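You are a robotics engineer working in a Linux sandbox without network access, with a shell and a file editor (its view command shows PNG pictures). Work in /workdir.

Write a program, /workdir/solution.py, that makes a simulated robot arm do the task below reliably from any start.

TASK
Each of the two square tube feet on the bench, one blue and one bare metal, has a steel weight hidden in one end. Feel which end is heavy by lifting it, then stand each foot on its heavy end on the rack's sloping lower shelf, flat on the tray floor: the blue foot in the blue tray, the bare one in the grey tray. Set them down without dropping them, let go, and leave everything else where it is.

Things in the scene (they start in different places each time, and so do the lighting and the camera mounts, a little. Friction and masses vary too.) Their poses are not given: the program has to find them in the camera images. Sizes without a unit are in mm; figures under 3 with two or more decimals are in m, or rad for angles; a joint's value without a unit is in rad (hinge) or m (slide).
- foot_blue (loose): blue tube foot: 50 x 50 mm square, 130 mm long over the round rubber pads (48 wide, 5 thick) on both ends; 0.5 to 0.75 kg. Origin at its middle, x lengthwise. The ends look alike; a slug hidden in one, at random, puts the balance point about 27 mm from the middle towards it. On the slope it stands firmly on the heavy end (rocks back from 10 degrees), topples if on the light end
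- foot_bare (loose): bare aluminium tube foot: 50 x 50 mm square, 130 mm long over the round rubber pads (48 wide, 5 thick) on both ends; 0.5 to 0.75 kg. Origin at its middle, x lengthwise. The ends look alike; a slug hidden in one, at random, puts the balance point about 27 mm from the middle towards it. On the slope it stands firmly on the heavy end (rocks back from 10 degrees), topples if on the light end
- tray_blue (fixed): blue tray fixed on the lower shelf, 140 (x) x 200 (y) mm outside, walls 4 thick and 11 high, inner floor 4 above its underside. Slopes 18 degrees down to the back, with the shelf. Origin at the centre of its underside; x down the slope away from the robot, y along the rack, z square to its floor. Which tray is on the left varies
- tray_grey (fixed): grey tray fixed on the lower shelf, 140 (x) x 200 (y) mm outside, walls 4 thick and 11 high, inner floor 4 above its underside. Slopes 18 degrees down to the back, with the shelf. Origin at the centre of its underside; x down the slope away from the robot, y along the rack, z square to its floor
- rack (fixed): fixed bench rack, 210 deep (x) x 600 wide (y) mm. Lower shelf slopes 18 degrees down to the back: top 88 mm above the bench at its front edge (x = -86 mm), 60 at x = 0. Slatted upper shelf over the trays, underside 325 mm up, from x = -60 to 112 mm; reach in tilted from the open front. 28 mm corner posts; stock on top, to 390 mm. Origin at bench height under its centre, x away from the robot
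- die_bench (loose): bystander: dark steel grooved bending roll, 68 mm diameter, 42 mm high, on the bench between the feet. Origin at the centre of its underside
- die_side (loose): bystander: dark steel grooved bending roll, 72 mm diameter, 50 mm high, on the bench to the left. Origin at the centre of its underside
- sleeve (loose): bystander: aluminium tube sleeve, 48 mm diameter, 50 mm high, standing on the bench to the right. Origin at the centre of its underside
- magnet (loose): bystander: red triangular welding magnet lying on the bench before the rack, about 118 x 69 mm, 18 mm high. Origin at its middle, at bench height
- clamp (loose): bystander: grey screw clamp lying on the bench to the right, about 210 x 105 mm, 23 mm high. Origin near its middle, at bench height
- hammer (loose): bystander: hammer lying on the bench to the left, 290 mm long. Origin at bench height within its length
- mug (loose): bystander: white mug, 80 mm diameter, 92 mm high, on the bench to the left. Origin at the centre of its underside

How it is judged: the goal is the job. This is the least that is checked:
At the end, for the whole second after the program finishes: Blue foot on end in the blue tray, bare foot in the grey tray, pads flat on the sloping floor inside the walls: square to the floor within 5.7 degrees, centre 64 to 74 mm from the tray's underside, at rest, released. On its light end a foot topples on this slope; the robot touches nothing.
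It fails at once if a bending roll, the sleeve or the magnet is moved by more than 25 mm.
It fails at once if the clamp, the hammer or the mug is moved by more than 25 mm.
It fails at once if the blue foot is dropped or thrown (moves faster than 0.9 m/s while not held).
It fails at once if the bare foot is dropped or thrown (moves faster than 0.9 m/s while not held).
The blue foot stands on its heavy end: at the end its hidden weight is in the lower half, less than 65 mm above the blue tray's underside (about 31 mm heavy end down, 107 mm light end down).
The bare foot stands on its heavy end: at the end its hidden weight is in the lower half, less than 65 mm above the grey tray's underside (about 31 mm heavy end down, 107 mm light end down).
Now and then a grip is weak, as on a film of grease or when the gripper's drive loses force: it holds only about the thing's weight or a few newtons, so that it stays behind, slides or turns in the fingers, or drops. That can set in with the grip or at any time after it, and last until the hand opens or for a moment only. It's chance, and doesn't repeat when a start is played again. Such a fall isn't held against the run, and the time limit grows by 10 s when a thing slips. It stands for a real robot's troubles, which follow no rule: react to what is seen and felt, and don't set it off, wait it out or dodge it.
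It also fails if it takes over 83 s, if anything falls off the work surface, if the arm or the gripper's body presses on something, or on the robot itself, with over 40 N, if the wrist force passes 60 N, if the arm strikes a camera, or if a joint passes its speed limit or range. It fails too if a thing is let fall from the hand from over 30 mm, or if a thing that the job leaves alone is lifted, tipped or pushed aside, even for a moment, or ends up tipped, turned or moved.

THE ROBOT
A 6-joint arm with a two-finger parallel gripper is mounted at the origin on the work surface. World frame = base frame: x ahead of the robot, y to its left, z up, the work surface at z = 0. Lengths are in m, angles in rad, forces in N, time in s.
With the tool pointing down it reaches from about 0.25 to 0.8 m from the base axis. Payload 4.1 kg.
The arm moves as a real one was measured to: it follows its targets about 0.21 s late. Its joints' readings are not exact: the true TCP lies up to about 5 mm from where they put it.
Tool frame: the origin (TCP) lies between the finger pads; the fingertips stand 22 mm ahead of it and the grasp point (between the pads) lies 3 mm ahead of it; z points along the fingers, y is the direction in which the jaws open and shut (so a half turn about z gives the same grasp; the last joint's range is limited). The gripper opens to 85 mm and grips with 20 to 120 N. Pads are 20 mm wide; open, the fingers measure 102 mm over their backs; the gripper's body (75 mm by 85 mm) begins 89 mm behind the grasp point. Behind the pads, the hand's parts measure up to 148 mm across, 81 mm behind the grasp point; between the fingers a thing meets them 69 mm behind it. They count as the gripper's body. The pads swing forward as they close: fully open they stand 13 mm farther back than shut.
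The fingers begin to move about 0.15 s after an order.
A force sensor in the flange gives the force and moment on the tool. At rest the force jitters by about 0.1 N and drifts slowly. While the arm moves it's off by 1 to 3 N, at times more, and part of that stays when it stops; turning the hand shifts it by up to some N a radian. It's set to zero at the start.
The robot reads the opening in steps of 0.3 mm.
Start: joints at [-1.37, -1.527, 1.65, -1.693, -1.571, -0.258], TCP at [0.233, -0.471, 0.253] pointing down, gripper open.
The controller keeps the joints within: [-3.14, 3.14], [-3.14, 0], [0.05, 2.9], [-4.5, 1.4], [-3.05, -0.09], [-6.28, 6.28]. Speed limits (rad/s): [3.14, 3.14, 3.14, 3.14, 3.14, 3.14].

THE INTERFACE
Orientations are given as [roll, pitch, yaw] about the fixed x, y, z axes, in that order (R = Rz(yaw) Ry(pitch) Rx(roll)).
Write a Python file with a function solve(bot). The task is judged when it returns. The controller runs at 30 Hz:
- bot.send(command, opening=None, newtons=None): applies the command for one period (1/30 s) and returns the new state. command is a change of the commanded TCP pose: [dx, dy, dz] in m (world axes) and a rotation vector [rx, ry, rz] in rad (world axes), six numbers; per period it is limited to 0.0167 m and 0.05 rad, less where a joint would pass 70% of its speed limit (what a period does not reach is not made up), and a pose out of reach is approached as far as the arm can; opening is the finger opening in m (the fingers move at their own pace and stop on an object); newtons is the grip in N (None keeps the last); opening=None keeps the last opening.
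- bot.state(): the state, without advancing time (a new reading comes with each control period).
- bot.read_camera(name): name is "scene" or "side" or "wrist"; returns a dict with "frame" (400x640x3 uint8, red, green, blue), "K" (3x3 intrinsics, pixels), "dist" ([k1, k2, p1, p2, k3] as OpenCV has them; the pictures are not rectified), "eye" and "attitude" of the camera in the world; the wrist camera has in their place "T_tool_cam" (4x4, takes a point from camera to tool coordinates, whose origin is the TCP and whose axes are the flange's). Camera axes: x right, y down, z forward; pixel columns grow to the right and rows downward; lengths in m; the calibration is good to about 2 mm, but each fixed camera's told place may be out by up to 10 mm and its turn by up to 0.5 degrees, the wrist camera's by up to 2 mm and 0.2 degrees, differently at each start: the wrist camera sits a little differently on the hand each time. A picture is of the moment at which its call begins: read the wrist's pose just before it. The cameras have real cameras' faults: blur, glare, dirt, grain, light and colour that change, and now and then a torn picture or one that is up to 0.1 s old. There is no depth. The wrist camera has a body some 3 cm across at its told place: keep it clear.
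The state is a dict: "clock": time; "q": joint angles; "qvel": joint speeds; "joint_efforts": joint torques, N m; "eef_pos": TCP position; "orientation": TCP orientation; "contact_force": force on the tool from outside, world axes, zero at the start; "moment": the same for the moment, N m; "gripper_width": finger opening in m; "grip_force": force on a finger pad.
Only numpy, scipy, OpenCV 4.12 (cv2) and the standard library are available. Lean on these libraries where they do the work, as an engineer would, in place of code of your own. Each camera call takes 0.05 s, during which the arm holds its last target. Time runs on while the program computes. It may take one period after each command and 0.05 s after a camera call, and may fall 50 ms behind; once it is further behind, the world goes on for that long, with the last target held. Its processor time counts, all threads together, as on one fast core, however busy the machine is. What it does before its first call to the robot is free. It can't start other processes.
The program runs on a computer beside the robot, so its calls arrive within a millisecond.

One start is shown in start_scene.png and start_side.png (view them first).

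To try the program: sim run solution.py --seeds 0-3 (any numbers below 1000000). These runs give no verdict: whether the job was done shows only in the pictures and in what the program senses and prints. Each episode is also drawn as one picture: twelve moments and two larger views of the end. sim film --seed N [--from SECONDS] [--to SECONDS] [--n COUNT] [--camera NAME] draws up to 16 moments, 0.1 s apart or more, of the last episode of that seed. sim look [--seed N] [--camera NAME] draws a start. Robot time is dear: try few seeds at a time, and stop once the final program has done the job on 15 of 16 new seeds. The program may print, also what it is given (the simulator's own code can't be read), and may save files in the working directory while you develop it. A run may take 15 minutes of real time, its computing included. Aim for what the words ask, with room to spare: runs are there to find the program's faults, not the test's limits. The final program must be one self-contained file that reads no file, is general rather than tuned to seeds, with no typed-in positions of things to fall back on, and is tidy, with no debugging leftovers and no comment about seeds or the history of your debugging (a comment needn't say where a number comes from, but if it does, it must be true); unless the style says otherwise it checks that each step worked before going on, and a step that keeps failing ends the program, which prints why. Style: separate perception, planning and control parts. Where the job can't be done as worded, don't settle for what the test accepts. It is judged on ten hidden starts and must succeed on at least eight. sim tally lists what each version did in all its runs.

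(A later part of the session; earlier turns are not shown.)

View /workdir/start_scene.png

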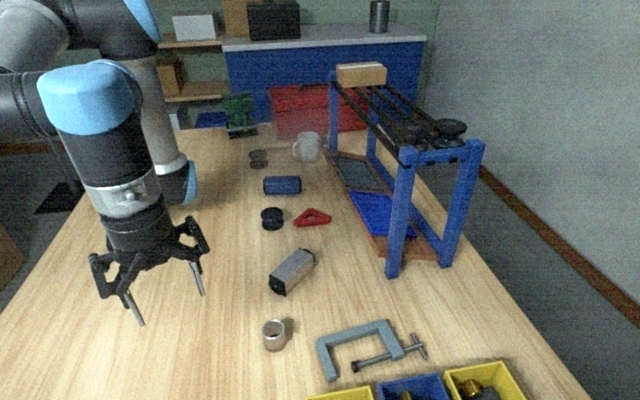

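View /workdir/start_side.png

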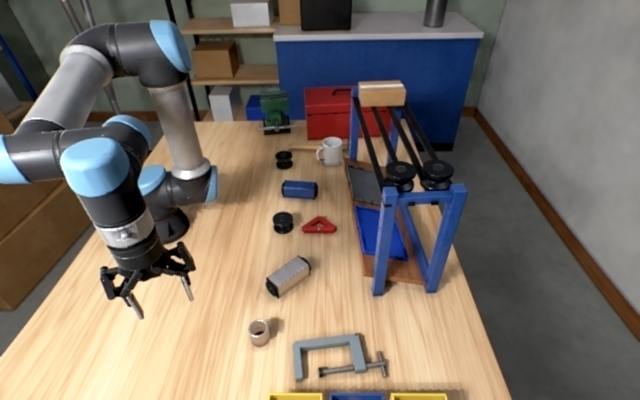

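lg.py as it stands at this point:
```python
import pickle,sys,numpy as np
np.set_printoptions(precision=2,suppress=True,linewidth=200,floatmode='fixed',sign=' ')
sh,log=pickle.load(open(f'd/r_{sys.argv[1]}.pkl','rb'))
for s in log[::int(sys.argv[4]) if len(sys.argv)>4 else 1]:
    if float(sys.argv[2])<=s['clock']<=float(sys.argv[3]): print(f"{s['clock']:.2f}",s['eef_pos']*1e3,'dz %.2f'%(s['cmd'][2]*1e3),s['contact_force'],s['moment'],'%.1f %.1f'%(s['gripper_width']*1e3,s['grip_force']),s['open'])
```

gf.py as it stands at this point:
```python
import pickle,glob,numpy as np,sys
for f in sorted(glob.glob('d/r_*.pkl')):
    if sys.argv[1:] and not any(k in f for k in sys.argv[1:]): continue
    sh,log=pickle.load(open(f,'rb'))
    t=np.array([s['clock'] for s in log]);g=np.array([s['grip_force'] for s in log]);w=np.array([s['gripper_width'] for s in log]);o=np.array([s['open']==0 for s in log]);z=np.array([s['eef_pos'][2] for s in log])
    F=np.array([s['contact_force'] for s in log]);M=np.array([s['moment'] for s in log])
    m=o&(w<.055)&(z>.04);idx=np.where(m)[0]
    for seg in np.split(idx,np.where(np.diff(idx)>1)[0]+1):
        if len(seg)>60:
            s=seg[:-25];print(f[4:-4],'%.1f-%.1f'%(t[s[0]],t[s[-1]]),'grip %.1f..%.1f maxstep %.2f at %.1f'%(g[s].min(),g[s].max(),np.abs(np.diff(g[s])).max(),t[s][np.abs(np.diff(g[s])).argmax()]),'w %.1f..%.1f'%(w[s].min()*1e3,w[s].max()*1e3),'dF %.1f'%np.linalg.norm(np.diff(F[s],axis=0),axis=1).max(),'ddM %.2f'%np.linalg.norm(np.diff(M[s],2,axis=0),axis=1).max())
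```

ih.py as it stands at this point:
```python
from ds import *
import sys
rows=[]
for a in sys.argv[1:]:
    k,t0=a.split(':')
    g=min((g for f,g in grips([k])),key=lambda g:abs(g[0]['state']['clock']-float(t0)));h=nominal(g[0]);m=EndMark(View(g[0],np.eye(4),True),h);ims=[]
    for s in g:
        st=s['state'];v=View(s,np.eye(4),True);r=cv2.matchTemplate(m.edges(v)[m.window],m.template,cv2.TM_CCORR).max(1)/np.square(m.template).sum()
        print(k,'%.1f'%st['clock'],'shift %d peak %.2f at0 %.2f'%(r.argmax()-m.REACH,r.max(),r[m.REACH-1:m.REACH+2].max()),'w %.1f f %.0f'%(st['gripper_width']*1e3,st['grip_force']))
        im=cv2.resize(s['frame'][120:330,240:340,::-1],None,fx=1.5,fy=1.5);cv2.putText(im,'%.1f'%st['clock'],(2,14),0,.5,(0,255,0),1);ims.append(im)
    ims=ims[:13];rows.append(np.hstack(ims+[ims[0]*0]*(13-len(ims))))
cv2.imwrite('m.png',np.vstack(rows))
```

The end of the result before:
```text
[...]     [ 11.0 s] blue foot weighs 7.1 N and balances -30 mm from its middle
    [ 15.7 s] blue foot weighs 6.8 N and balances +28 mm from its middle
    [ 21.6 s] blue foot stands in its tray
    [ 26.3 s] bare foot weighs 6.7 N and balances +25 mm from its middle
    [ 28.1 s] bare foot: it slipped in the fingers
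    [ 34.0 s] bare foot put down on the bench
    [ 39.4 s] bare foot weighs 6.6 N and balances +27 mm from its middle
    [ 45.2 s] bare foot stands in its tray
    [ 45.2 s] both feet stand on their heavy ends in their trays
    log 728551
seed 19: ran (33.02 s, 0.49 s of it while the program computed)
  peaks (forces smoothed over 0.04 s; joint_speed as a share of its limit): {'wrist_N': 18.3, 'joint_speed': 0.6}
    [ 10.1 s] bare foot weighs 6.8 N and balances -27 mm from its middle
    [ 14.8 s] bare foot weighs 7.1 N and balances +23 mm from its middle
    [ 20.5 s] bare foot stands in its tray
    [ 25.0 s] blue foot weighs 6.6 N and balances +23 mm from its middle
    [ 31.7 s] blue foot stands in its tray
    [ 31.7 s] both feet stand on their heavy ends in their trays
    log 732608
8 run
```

```bash
cd /workdir; cat > ends.py <<'E'
import sys,glob,cv2,numpy as np,os
ims=[]
for s in sys.argv[1:]:
    f=max(glob.glob(f'pics/film_*_{s}.png'),key=os.path.getmtime);i=cv2.imread(f)[675:];i=np.hstack([i[:,:600],i[60:360,820:1120].repeat(3,0).repeat(3,1)[::2,::2]]);i=cv2.resize(i,None,fx=.6,fy=.6,interpolation=cv2.INTER_AREA);cv2.putText(i,s,(5,25),0,.8,(0,255,0),2);ims.append(i)
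while len(ims)%3: ims.append(ims[0]*0)
cv2.imwrite('e.png',np.vstack([np.hstack(ims[i:i+3]) for i in range(0,len(ims),3)]))
E
python3 ends.py 12 13 14 15 16 17 18 19; python3 lg.py 750375 9.3 10.5 3; python3 lg.py 750375 19.5 20.8 3;python3 lg.py 728551 27.3 28.3; python3 gf.py 690048 1064816 1037329 1223738 1054199 750375 728551 732608; python3 ih.py 750375:9.5 750375:20 728551:25.5
```

View /workdir/e.png

View /workdir/m.png

```text
9.37 [ 461.61  251.05   30.01] dz 0.00 [-1.38 -2.09 -0.48] [-0.06  0.29 -0.05] 54.2 0.0 0.0
9.47 [ 461.70  251.34   30.39] dz 0.00 [-6.32 -1.74  7.67] [ 0.37  1.19  0.10] 48.5 40.1 0.0
9.62 [ 461.71  251.34   30.34] dz 0.05 [-3.26 -0.49  3.28] [ 0.55  0.50  0.12] 48.5 41.5 0.0
9.72 [ 461.59  251.22   30.13] dz 1.05 [-1.83 -1.25 -0.66] [ 0.40  0.33  0.04] 49.8 6.2 0.0
9.82 [ 461.44  251.17   30.75] dz 1.73 [-1.97 -1.38 -1.61] [ 0.30  0.47  0.05] 49.8 5.7 0.0
9.92 [ 461.44  251.16   33.31] dz 0.50 [-2.05 -1.26 -0.76] [ 0.32  0.49  0.04] 49.8 5.3 0.0
10.02 [ 461.52  251.20   36.47] dz 0.00 [-2.64 -1.34 -0.20] [ 0.32  0.48  0.04] 49.8 4.9 0.0
10.12 [ 461.55  251.21   38.45] dz 0.00 [-2.35 -0.91 -0.67] [ 0.32  0.48  0.04] 49.8 4.6 0.0
10.22 [ 461.52  251.20   39.34] dz 0.00 [-2.19 -1.00 -0.45] [ 0.32  0.47  0.03] 49.8 4.5 0.0
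10.32 [ 461.51  251.19   39.71] dz 0.00 [-2.30 -0.74 -0.96] [ 0.30  0.47  0.03] 49.8 5.6 0.0
10.47 [ 461.50  251.19   39.89] dz 0.00 [-2.20 -1.22 -0.79] [ 0.32  0.45  0.03] 49.8 5.6 0.0
19.52 [ 462.28  250.22   30.00] dz 0.00 [-2.11 -2.46  0.48] [ 0.21 -0.44 -0.11] 75.1 0.0 0.0
19.62 [ 462.28  250.22   30.01] dz 0.00 [-2.07 -2.34  0.28] [ 0.22 -0.45 -0.11] 69.0 0.0 0.0
19.72 [ 462.27  250.22   30.00] dz 0.00 [-2.18 -2.21  0.43] [ 0.22 -0.45 -0.10] 54.2 0.0 0.0
19.82 [ 462.43  250.22   30.32] dz 0.00 [-3.22 -3.14  6.41] [-0.10  0.21 -0.13] 48.5 42.3 0.0
19.97 [ 462.43  250.22   30.31] dz 0.05 [-3.35 -3.13  6.23] [-0.10  0.19 -0.13] 48.5 42.3 0.0
20.07 [ 462.42  250.22   30.34] dz 1.05 [-2.38 -3.06  3.95] [ 0.01 -0.13 -0.13] 48.5 42.1 0.0
20.17 [ 462.23  250.17   30.76] dz 1.73 [-1.79 -3.06 -6.39] [ 0.43 -1.07 -0.09] 48.5 42.2 0.0
20.27 [ 461.96  250.15   33.02] dz 0.50 [-1.88 -2.43 -5.85] [ 0.47 -0.99 -0.11] 48.5 42.3 0.0
20.37 [ 462.05  250.18   36.15] dz 0.00 [-1.83 -2.30 -5.48] [ 0.45 -0.99 -0.10] 48.5 42.3 0.0
20.47 [ 462.09  250.18   38.18] dz 0.00 [ -1.49  -2.67 -13.56] [ 0.88 -2.07 -0.07] 48.1 46.6 0.0
20.57 [ 462.05  250.18   38.99] dz 0.00 [-2.02 -2.49 -5.87] [ 0.47 -0.96 -0.10] 48.1 46.2 0.0
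20.67 [ 462.03  250.18   39.36] dz 0.00 [-1.83 -2.26 -5.84] [ 0.45 -0.98 -0.10] 48.1 46.2 0.0
27.32 [ 460.86 -204.00  125.97] dz 1.38 [ 4.33 -4.62 -6.97] [-0.62  1.15  0.17] 48.5 42.4 0.0
27.35 [ 463.74 -201.68  127.45] dz 1.38 [ 3.86 -3.85 -6.68] [-0.58  1.19  0.16] 48.5 42.4 0.0
27.38 [ 466.66 -199.33  128.89] dz 1.38 [ 5.27 -3.58 -6.24] [-0.58  1.24  0.18] 48.5 42.4 0.0
27.42 [ 469.59 -196.98  130.30] dz 1.38 [ 4.89 -2.90 -5.90] [-0.56  1.27  0.17] 48.5 42.4 0.0
27.45 [ 472.53 -194.62  131.71] dz 1.38 [ 4.64 -3.99 -5.46] [-0.55  1.34  0.19] 48.5 42.4 0.0
27.48 [ 475.49 -192.25  133.11] dz 1.38 [ 4.53 -3.30 -2.57] [-0.19  0.99  0.27] 48.5 42.7 0.0
27.52 [ 478.52 -189.88  134.61] dz 1.38 [ 1.76 -3.74 -4.39] [-0.14  2.03  0.51] 48.5 40.6 0.0
27.55 [ 481.32 -187.54  135.76] dz 0.00 [ 5.27 -2.72 -5.55] [-0.12  1.51  0.39] 48.1 46.8 0.0
27.58 [ 484.28 -185.12  137.16] dz 0.00 [ 5.91 -3.54 -5.71] [-0.45  1.44  0.21] 48.1 46.7 0.0
27.62 [ 486.88 -182.92  138.40] dz 0.00 [ 6.35 -2.40 -5.27] [-0.39  1.47  0.25] 48.1 46.7 0.0
27.65 [ 489.00 -181.04  139.44] dz 0.00 [ 6.03 -1.89 -5.52] [-0.37  1.52  0.26] 48.1 46.7 0.0
27.68 [ 490.68 -179.50  140.30] dz 0.00 [ 5.90 -2.50 -5.78] [-0.39  1.56  0.26] 48.1 46.7 0.0
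27.72 [ 492.00 -178.30  141.01] dz 0.00 [ 6.20 -2.95 -4.93] [-0.39  1.60  0.27] 48.1 46.7 0.0
27.75 [ 493.01 -177.38  141.56] dz 0.00 [ 6.13 -3.16 -4.67] [-0.41  1.63  0.23] 48.1 46.7 0.0
27.78 [ 493.78 -176.68  142.00] dz 0.00 [ 5.84 -3.23 -5.04] [-0.42  1.65  0.24] 48.1 46.7 0.0
27.82 [ 494.38 -176.18  142.37] dz 0.00 [ 6.38 -3.34 -5.27] [-0.42  1.65  0.25] 48.1 46.7 0.0
27.85 [ 494.83 -175.80  142.64] dz 0.00 [ 5.84 -3.05 -4.91] [-0.44  1.68  0.24] 48.1 46.7 0.0
27.88 [ 495.14 -175.49  142.80] dz 0.00 [ 6.15 -2.90 -5.01] [-0.43  1.71  0.22] 48.1 46.7 0.0
27.92 [ 495.37 -175.27  142.94] dz 0.00 [ 6.01 -3.04 -5.39] [-0.44  1.69  0.22] 48.1 46.7 0.0
27.95 [ 495.55 -175.11  143.04] dz 0.00 [ 6.13 -3.04 -5.57] [-0.44  1.71  0.21] 48.1 46.7 0.0
27.98 [ 495.68 -174.99  143.12] dz 0.00 [ 6.07 -2.91 -5.34] [-0.43  1.71  0.21] 48.1 46.7 0.0
28.02 [ 495.78 -174.91  143.18] dz 0.00 [ 5.78 -3.14 -4.97] [-0.43  1.72  0.21] 48.1 46.7 0.0
28.05 [ 495.86 -174.85  143.23] dz 0.00 [ 5.70 -3.22 -5.34] [-0.46  1.73  0.21] 48.1 46.7 0.0
28.08 [ 495.91 -174.80  143.26] dz 0.00 [ 5.70 -3.12 -5.34] [-0.46  1.72  0.21] 48.1 46.7 0.0
28.12 [ 495.95 -174.76  143.28] dz 0.00 [ 5.56 -3.17 -5.21] [-0.44  1.72  0.22] 48.1 46.7 0.0
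28.15 [ 495.98 -174.74  143.30] dz 0.00 [ 5.43 -3.20 -5.19] [-0.44  1.73  0.20] 48.1 46.7 0.0
28.18 [ 496.00 -174.72  143.31] dz 0.00 [ 5.66 -3.23 -5.30] [-0.45  1.72  0.20] 48.1 46.7 0.0
1037329 10.4-14.1 grip 42.4..42.9 maxstep 0.03 at 10.4 w 48.5..48.5 dF 2.7 ddM 0.17
1037329 21.8-24.7 grip 42.1..42.5 maxstep 0.03 at 21.8 w 48.5..48.5 dF 2.6 ddM 0.22
1054199 10.6-13.9 grip 42.1..42.5 maxstep 0.06 at 11.8 w 48.5..48.5 dF 2.0 ddM 0.79
1054199 26.2-30.1 grip 42.1..42.5 maxstep 0.07 at 27.6 w 48.5..48.5 dF 3.3 ddM 1.31
1064816 10.6-14.6 grip 42.3..42.8 maxstep 0.05 at 12.1 w 48.5..48.5 dF 1.9 ddM 0.27
1064816 27.2-30.5 grip 42.1..42.5 maxstep 0.03 at 27.2 w 48.5..48.5 dF 2.3 ddM 0.22
1223738 14.8-17.7 grip 42.1..42.6 maxstep 0.18 at 15.6 w 48.5..48.5 dF 3.7 ddM 0.90
1223738 29.9-32.8 grip 42.3..42.8 maxstep 0.11 at 30.9 w 48.5..48.5 dF 2.4 ddM 0.66
690048 10.3-14.4 grip 42.2..42.6 maxstep 0.04 at 11.8 w 48.5..48.5 dF 2.1 ddM 0.39
690048 25.9-29.5 grip 42.4..42.8 maxstep 0.08 at 27.1 w 48.5..48.5 dF 2.2 ddM 0.77
728551 15.9-18.9 grip 42.3..42.8 maxstep 0.07 at 17.0 w 48.5..48.5 dF 2.6 ddM 0.27
728551 26.6-32.4 grip 40.6..46.8 maxstep 6.22 at 27.5 w 48.1..48.5 dF 3.8 ddM 1.59
728551 39.6-42.5 grip 42.3..42.7 maxstep 0.03 at 39.6 w 48.5..48.5 dF 1.9 ddM 0.09
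732608 15.0-17.9 grip 42.3..42.8 maxstep 0.09 at 16.0 w 48.5..48.5 dF 2.1 ddM 0.65
732608 25.2-29.0 grip 42.2..42.7 maxstep 0.04 at 26.4 w 48.5..48.5 dF 1.9 ddM 0.14
750375 26.4-28.9 grip 42.3..42.8 maxstep 0.19 at 27.2 w 48.5..48.5 dF 2.0 ddM 0.16
750375 36.5-40.2 grip 42.2..42.7 maxstep 0.07 at 37.7 w 48.5..48.5 dF 1.8 ddM 0.17
750375 9.5 shift 0 peak 1.00 at0 1.00 w 48.5 f 40
750375 10.4 shift 1 peak 0.88 at0 0.88 w 49.8 f 6
750375 19.9 shift 0 peak 1.00 at0 1.00 w 48.5 f 42
750375 20.7 shift 2 peak 0.81 at0 0.80 w 48.1 f 46
750375 20.8 shift 2 peak 0.81 at0 0.80 w 48.1 f 46
728551 25.5 shift 0 peak 1.00 at0 1.00 w 48.5 f 39
728551 26.3 shift 0 peak 0.97 at0 0.97 w 48.5 f 42
728551 28.2 shift 0 peak 0.56 at0 0.56 w 48.1 f 47
728551 29.9 shift 0 peak 0.61 at0 0.61 w 48.1 f 47
```

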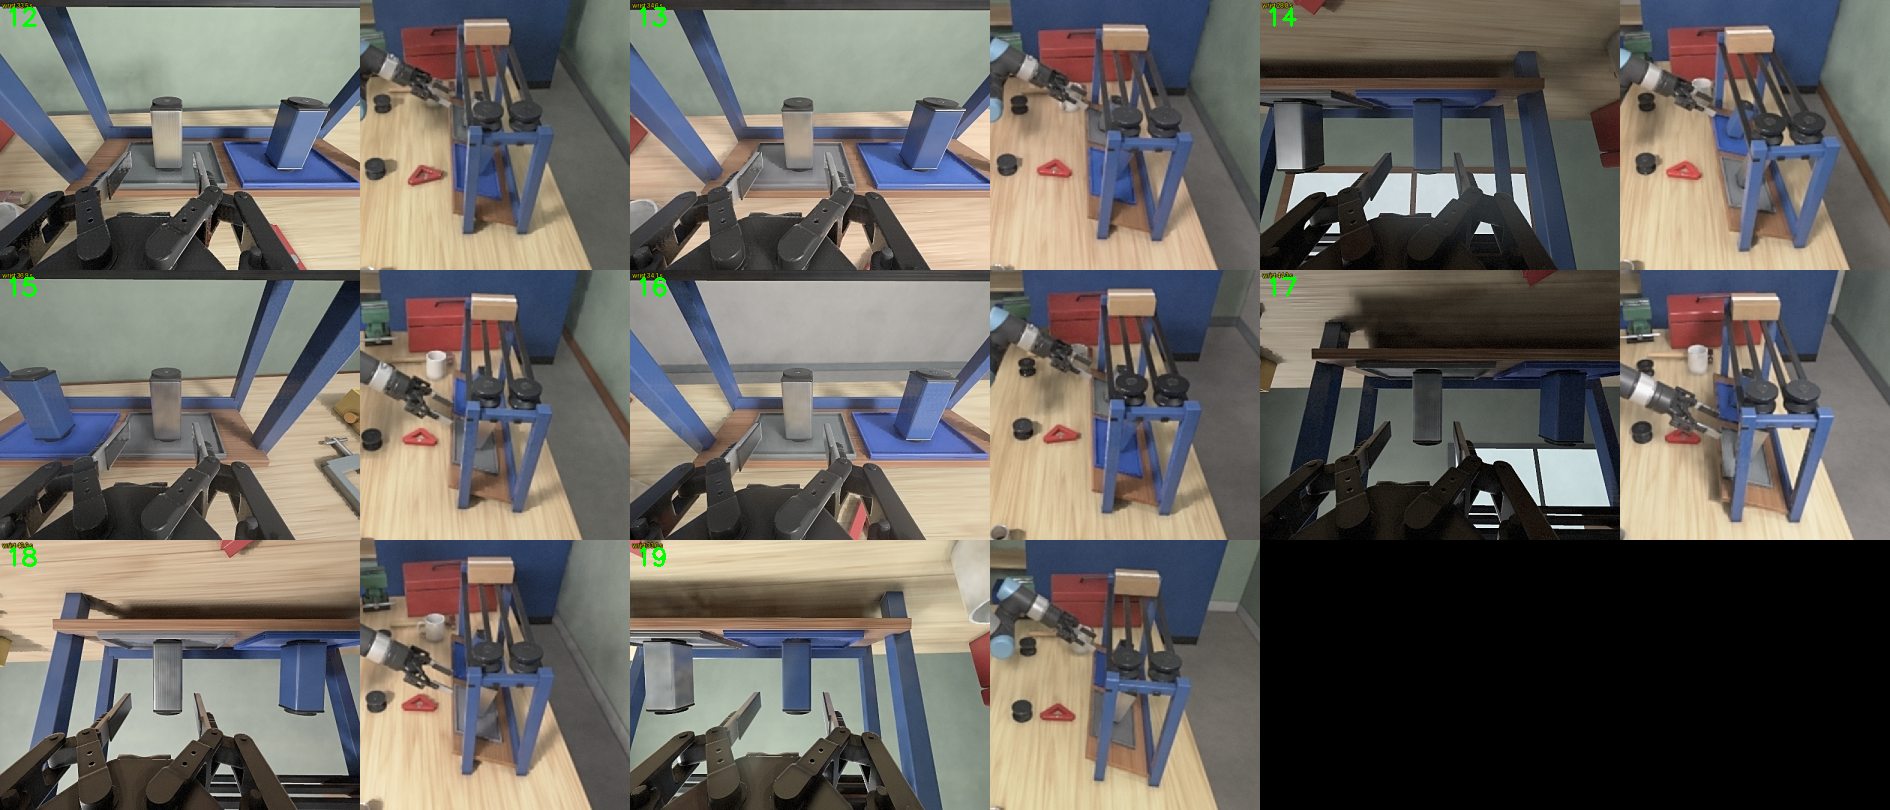

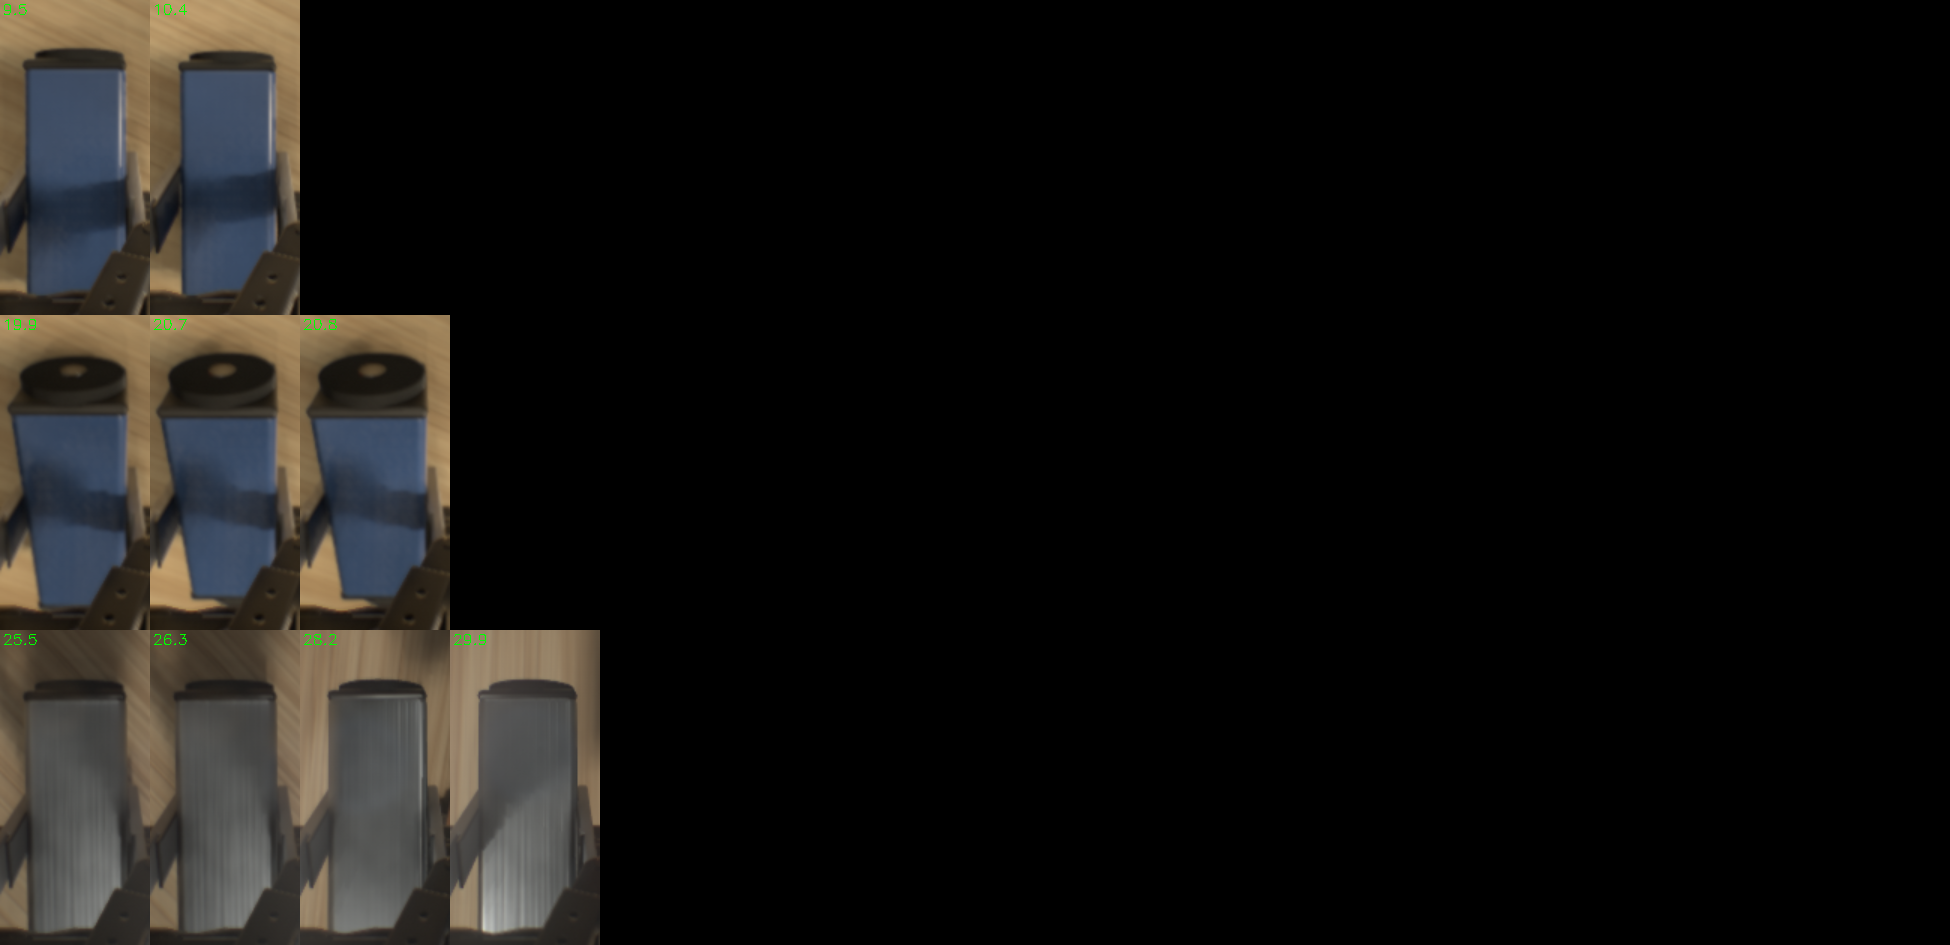

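```bash
cd /workdir; cat > gl.py <<'E'
import pickle,glob,numpy as np
for f in sorted(glob.glob('d/r_*.pkl')):
    if '733013' in f or '1085187' in f: continue
    sh,log=pickle.load(open(f,'rb'))
    g=np.array([s['grip_force'] for s in log]);o=np.array([s['open']==0 for s in log]);dz=np.array([s['cmd'][2] for s in log]);out=''
    for i in np.where(o[1:]&~o[:-1])[0]:
        j=i+np.argmax(dz[i:]>1e-5);s=g[j-1:j+25];out+=' | %.1f..%.1f st %.1f end %.1f'%(s.min(),s.max(),np.abs(np.diff(s)).max(),s[-1])
    print(f[4:-4],out)
E
python3 gl.py
```

```text
1037329  | 38.7..42.4 st 1.2 end 42.4 | 39.3..42.2 st 1.0 end 42.1
1054199  | 39.5..42.1 st 1.2 end 42.1 | 40.2..42.1 st 1.0 end 42.0 | 38.6..42.1 st 1.5 end 42.1
1064816  | 38.6..42.3 st 1.2 end 42.3 | 39.2..42.1 st 1.5 end 42.1 | 39.0..42.1 st 1.4 end 42.1
1065415  | 40.4..42.3 st 0.7 end 42.3 | 40.2..42.3 st 1.0 end 42.3 | 39.2..42.1 st 0.9 end 42.1 | 41.0..42.1 st 0.5 end 42.1
1079315  | 40.2..42.3 st 0.7 end 42.3 | 40.3..42.3 st 1.3 end 42.3 | 39.3..42.2 st 1.1 end 42.2
1086820  | 39.1..42.1 st 1.0 end 42.1 | 41.0..42.1 st 0.6 end 42.1 | 39.0..42.2 st 1.0 end 42.2 | 41.1..42.3 st 0.6 end 42.2
1105167  | 39.4..42.3 st 1.0 end 42.3 | 40.6..42.2 st 1.0 end 42.2
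1123916  | 39.2..42.1 st 1.0 end 42.1 | 41.3..42.1 st 0.5 end 42.1 | 39.1..42.2 st 1.9 end 42.2 | 2.5..42.1 st 27.8 end 3.1 | 40.8..42.2 st 0.7 end 42.2 | 41.2..42.2 st 0.5 end 42.2
1146909  | 38.5..42.1 st 1.4 end 42.1 | 41.6..42.2 st 0.5 end 42.1 | 38.3..42.2 st 2.8 end 42.2 | 40.9..41.4 st 0.2 end 41.2 | 41.0..41.6 st 0.2 end 41.6 | 40.8..41.0 st 0.1 end 40.9 | 39.9..42.2 st 0.7 end 42.2
1190457  | 38.2..42.1 st 1.9 end 42.1 | 40.2..42.3 st 0.9 end 42.3 | 38.5..42.3 st 1.7 end 42.3 | 39.6..42.3 st 1.9 end 42.3
1223738  | 39.6..42.1 st 2.5 end 39.6 | 40.5..42.1 st 0.6 end 42.1 | 39.9..42.3 st 1.0 end 42.3 | 40.6..42.3 st 0.6 end 42.3
690048  | 38.9..42.2 st 1.2 end 42.2 | 39.9..42.4 st 0.9 end 42.3 | 40.2..42.4 st 1.0 end 42.4
712461  | 38.9..42.2 st 1.1 end 42.2 | 41.7..42.3 st 0.6 end 42.2 | 38.1..42.2 st 1.7 end 42.2 | 40.4..42.2 st 0.7 end 42.2
728551  | 40.0..42.3 st 1.1 end 42.3 | 41.3..42.3 st 0.5 end 42.3 | 39.2..42.2 st 1.5 end 42.2 | 40.5..42.3 st 0.7 end 42.3
732608  | 40.1..42.3 st 1.0 end 42.3 | 41.2..42.3 st 0.6 end 42.3 | 39.6..42.2 st 1.1 end 42.2
750375  | 4.5..41.5 st 23.8 end 5.6 | 40.0..42.3 st 1.0 end 42.3 | 41.7..46.6 st 4.0 end 46.2 | 41.5..42.3 st 0.6 end 42.3 | 40.4..42.2 st 0.8 end 42.2
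874368  | 38.4..42.1 st 1.3 end 42.1 | 41.0..42.1 st 0.6 end 42.1 | 39.1..42.3 st 1.1 end 42.3
932240  | 38.8..42.2 st 1.3 end 42.2 | 40.1..42.1 st 0.8 end 42.1 | 40.0..42.1 st 0.9 end 42.1
```

```bash
cd /workdir; python3 lg.py 1223738 9.6 11.6; python3 lg.py 1223738 13.2 14.7 2
```

```text
9.67 [ 457.49  178.66   30.30] dz 0.05 [-5.93 -0.97  8.36] [-0.46  1.27 -0.19] 48.5 41.1 0.0
9.70 [ 457.49  178.66   30.29] dz 0.24 [-5.78 -0.61  8.18] [-0.44  1.27 -0.20] 48.5 41.0 0.0
9.73 [ 457.49  178.66   30.30] dz 0.58 [-5.54 -0.47  7.81] [-0.43  1.19 -0.19] 48.5 41.0 0.0
9.77 [ 457.48  178.66   30.32] dz 1.05 [-4.08 -0.64  5.35] [-0.32  0.90 -0.12] 48.5 40.7 0.0
9.80 [ 457.44  178.65   30.35] dz 1.50 [-1.08 -0.75  0.39] [-0.09  0.31 -0.00] 48.5 41.1 0.0
9.83 [ 457.38  178.65   30.46] dz 1.76 [-0.10 -0.24 -3.54] [ 0.26  0.08  0.02] 48.5 41.8 0.0
9.87 [ 457.19  178.68   30.67] dz 1.73 [-1.43  0.58 -5.91] [ 0.38  0.46  0.00] 48.5 42.1 0.0
9.90 [ 457.00  178.67   31.14] dz 1.42 [-1.01  0.36 -6.12] [ 0.37  0.49  0.01] 48.5 42.1 0.0
9.93 [ 456.96  178.66   31.94] dz 0.95 [-1.13  0.36 -5.81] [ 0.37  0.46  0.01] 48.5 42.1 0.0
9.97 [ 456.96  178.67   32.96] dz 0.50 [-0.82  0.36 -5.43] [ 0.37  0.42  0.00] 48.5 42.1 0.0
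10.00 [ 456.99  178.67   34.06] dz 0.19 [-0.75  0.59 -5.41] [ 0.36  0.42  0.01] 48.5 42.1 0.0
10.03 [ 457.03  178.68   35.14] dz 0.04 [-0.72  0.33 -5.09] [ 0.35  0.41  0.01] 48.5 42.1 0.0
10.07 [ 457.06  178.69   36.10] dz 0.00 [-0.86  0.65 -4.95] [ 0.35  0.40  0.03] 48.5 42.1 0.0
10.10 [ 457.07  178.70   36.91] dz 0.00 [-1.19  0.32 -4.68] [ 0.35  0.41  0.02] 48.5 42.1 0.0
10.13 [ 457.08  178.70   37.56] dz 0.00 [-1.14  0.44 -5.01] [ 0.34  0.41  0.01] 48.5 42.1 0.0
10.17 [ 457.08  178.70   38.07] dz 0.00 [-1.32  0.32 -5.24] [ 0.35  0.41  0.03] 48.5 42.1 0.0
10.20 [ 457.07  178.69   38.45] dz 0.00 [-1.03  0.91 -5.38] [ 0.35  0.42  0.02] 48.5 42.1 0.0
10.23 [ 457.06  178.69   38.73] dz 0.00 [-1.22  0.47 -5.22] [ 0.36  0.42  0.03] 48.5 42.1 0.0
10.27 [ 457.05  178.69   38.96] dz 0.00 [-1.17  0.57 -5.27] [ 0.36  0.41  0.01] 48.5 42.1 0.0
10.30 [ 457.05  178.69   39.11] dz 0.00 [-1.18  0.65 -5.35] [ 0.36  0.42  0.03] 48.5 42.1 0.0
10.33 [ 457.04  178.68   39.23] dz 0.00 [-1.08  0.37 -5.58] [ 0.36  0.42  0.02] 48.5 42.1 0.0
10.37 [ 457.03  178.68   39.32] dz 0.00 [-1.03  0.40 -5.48] [ 0.35  0.42  0.02] 48.5 42.1 0.0
10.40 [ 457.04  178.68   39.39] dz 0.00 [-1.18  0.71 -5.49] [ 0.36  0.42  0.02] 48.5 42.1 0.0
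10.43 [ 457.04  178.69   39.44] dz 0.00 [-1.11  0.65 -5.54] [ 0.35  0.42  0.02] 48.5 42.1 0.0
10.52 [ 457.13  178.70   39.60] dz 0.00 [-1.42  0.34 -2.49] [ 0.32  0.42  0.01] 48.5 39.6 0.0
10.55 [ 456.96  178.65   39.46] dz 0.00 [-1.97  1.03 -4.56] [ 0.41  0.56  0.01] 48.1 46.6 0.0
10.58 [ 456.98  178.68   39.49] dz -0.37 [-1.04  0.54 -5.53] [ 0.36  0.43  0.01] 48.1 46.5 0.0
10.62 [ 457.01  178.68   39.52] dz -0.37 [-1.14  0.40 -5.62] [ 0.36  0.42  0.01] 48.1 46.5 0.0
10.65 [ 457.03  178.68   39.50] dz -0.37 [-1.25  0.51 -5.55] [ 0.36  0.42  0.01] 48.1 46.5 0.0
10.68 [ 457.04  178.68   39.42] dz -0.37 [-1.02  0.47 -5.65] [ 0.37  0.42  0.01] 48.1 46.5 0.0
10.72 [ 457.03  178.68   39.28] dz -0.37 [-1.04  0.46 -5.74] [ 0.36  0.42  0.02] 48.1 46.5 0.0
10.75 [ 457.03  178.68   39.08] dz -0.37 [-1.08  0.44 -5.72] [ 0.36  0.43  0.01] 48.1 46.5 0.0
10.78 [ 457.04  178.68   38.86] dz -0.37 [-1.18  0.61 -5.52] [ 0.36  0.43  0.01] 48.1 46.5 0.0
10.82 [ 457.03  178.68   38.59] dz -0.37 [-1.19  0.45 -5.51] [ 0.37  0.42  0.00] 48.1 46.5 0.0
10.85 [ 457.02  178.68   38.29] dz -0.37 [-1.18  0.47 -5.42] [ 0.37  0.43  0.01] 48.1 46.5 0.0
10.88 [ 457.02  178.68   37.98] dz -0.37 [-1.19  0.34 -5.47] [ 0.36  0.41  0.01] 48.1 46.5 0.0
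10.92 [ 457.02  178.68   37.65] dz -0.37 [-1.19  0.53 -5.37] [ 0.38  0.42  0.01] 48.1 46.5 0.0
10.95 [ 457.08  178.66   37.37] dz -0.37 [-1.17 -0.66 -2.32] [ 0.02  0.34  0.00] 48.1 46.8 0.0
10.98 [ 457.19  178.60   37.14] dz -0.37 [-1.72 -1.17 -0.32] [-0.22  0.49 -0.01] 48.1 47.0 0.0
11.02 [ 457.29  178.55   36.91] dz -0.37 [-2.26 -2.06  2.37] [-0.49  0.62 -0.03] 48.1 47.2 0.0
11.05 [ 457.39  178.50   36.69] dz 2.05 [-2.68 -3.01  4.91] [-0.75  0.74 -0.04] 48.1 47.5 0.0
11.08 [ 457.49  178.44   36.50] dz 0.00 [-2.94 -3.68  7.02] [-0.96  0.86 -0.07] 48.1 47.7 0.0
11.12 [ 457.53  178.41   36.45] dz 0.00 [-3.40 -3.52  7.28] [-0.91  1.00 -0.06] 48.1 47.7 0.0
11.15 [ 457.52  178.42   36.49] dz 0.00 [-3.46 -3.23  6.63] [-0.83  1.05 -0.06] 48.1 47.7 0.0
11.18 [ 457.49  178.44   36.57] dz 0.00 [-3.54 -3.16  5.80] [-0.73  1.04 -0.05] 48.1 47.6 0.0
11.22 [ 457.47  178.46   36.64] dz 0.00 [-3.41 -2.86  5.00] [-0.66  1.01 -0.04] 48.1 47.5 0.0
11.25 [ 457.44  178.48   36.70] dz 0.00 [-3.22 -2.63  4.34] [-0.59  0.98 -0.05] 48.1 47.5 0.0
11.28 [ 457.41  178.49   36.75] dz 0.00 [-3.07 -2.58  4.01] [-0.55  0.94 -0.05] 48.1 47.4 0.0
11.32 [ 457.40  178.50   36.79] dz 0.00 [-2.86 -2.59  3.44] [-0.50  0.89 -0.04] 48.1 47.4 0.04915
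11.35 [ 457.38  178.51   36.82] dz 0.00 [-2.70 -2.64  2.94] [-0.48  0.88 -0.03] 48.1 47.3 0.0495875
11.38 [ 457.37  178.51   36.84] dz 0.00 [-2.71 -2.61  2.71] [-0.45  0.85 -0.02] 48.1 47.3 0.050025
11.42 [ 457.36  178.52   36.86] dz 0.00 [-2.66 -2.47  2.72] [-0.43  0.85 -0.03] 48.1 47.3 0.0504625
11.45 [ 457.33  178.53   36.84] dz 0.00 [-2.87 -1.88  0.79] [-0.22  0.87 -0.02] 48.8 27.7 0.0509
11.48 [ 457.28  178.56   36.80] dz 0.00 [-2.04 -1.70 -0.42] [-0.19  0.64 -0.02] 49.4 13.3 0.0513375
11.52 [ 457.26  178.56   36.77] dz 0.00 [-1.20 -1.26 -1.77] [-0.04  0.42 -0.01] 49.8 2.9 0.051775
11.55 [ 457.31  178.62   36.78] dz 0.00 [-1.20  0.33  0.42] [ 0.24  0.25  0.00] 50.4 0.0 0.052212499999999995
11.58 [ 457.38  178.69   36.86] dz 0.00 [-1.04 -0.09  0.36] [ 0.24  0.24 -0.00] 50.7 0.0 0.052649999999999995
13.22 [ 457.42  178.71   29.99] dz 0.00 [-0.82  0.19  1.16] [-0.26 -0.33  0.00] 75.1 0.0 0.075
13.28 [ 457.43  178.71   29.99] dz 0.00 [-0.90  0.05  1.04] [-0.25 -0.34  0.01] 75.1 0.0 0.0
13.35 [ 457.42  178.71   30.00] dz 0.00 [-0.92 -0.11  0.92] [-0.26 -0.33 -0.00] 75.1 0.0 0.0
13.42 [ 457.42  178.72   30.01] dz 0.00 [-0.60  0.21  0.98] [-0.24 -0.35  0.00] 73.5 0.0 0.0
13.48 [ 457.42  178.72   30.01] dz 0.00 [-0.76  0.31  0.76] [-0.25 -0.33 -0.01] 64.2 0.0 0.0
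13.55 [ 457.42  178.72   30.01] dz 0.00 [-0.92  0.04  0.82] [-0.26 -0.34  0.00] 54.2 0.0 0.0
13.62 [ 457.55  178.66   30.29] dz 0.00 [-3.63 -1.17  7.20] [-0.26  0.73  0.18] 48.5 40.7 0.0
13.68 [ 457.54  178.66   30.29] dz 0.00 [-2.85 -1.32  7.92] [-0.41  0.61  0.17] 48.5 40.8 0.0
13.80 [ 457.54  178.67   30.29] dz 0.05 [-2.93 -1.30  8.08] [-0.41  0.61  0.18] 48.5 40.8 0.0
13.87 [ 457.54  178.66   30.29] dz 0.58 [-2.97 -1.23  7.43] [-0.40  0.52  0.15] 48.5 40.7 0.0
13.93 [ 457.49  178.66   30.36] dz 1.50 [-0.55 -0.38  0.70] [-0.42 -0.44  0.03] 48.5 41.2 0.0
14.00 [ 457.29  178.66   30.74] dz 1.73 [-1.17  0.06 -5.10] [-0.63 -0.73  0.00] 48.5 42.1 0.0
14.07 [ 457.09  178.64   32.08] dz 0.95 [-0.93  0.34 -5.21] [-0.58 -0.70  0.00] 48.5 42.1 0.0
14.13 [ 457.13  178.64   34.19] dz 0.19 [-1.03  0.58 -5.44] [-0.56 -0.68  0.00] 48.5 42.1 0.0
14.20 [ 457.20  178.65   36.23] dz 0.00 [-1.19  0.21 -4.76] [-0.56 -0.68 -0.01] 48.5 42.1 0.0
14.27 [ 457.22  178.65   37.68] dz 0.00 [-1.17  0.20 -4.61] [-0.57 -0.68 -0.00] 48.5 42.1 0.0
14.33 [ 457.21  178.66   38.57] dz 0.00 [-0.92  0.11 -4.86] [-0.58 -0.69 -0.00] 48.5 42.1 0.0
14.40 [ 457.19  178.65   39.08] dz 0.00 [-1.03  0.17 -5.08] [-0.56 -0.69  0.00] 48.5 42.1 0.0
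14.47 [ 457.17  178.65   39.35] dz 0.00 [-1.03  0.08 -4.94] [-0.56 -0.69 -0.01] 48.5 42.1 0.0
14.53 [ 457.17  178.65   39.51] dz 0.00 [-0.75  0.20 -4.99] [-0.57 -0.69  0.01] 48.5 42.1 0.0
14.65 [ 457.16  178.65   39.62] dz 0.19 [-0.78  0.41 -5.04] [-0.58 -0.69  0.00] 48.5 42.1 0.0
```

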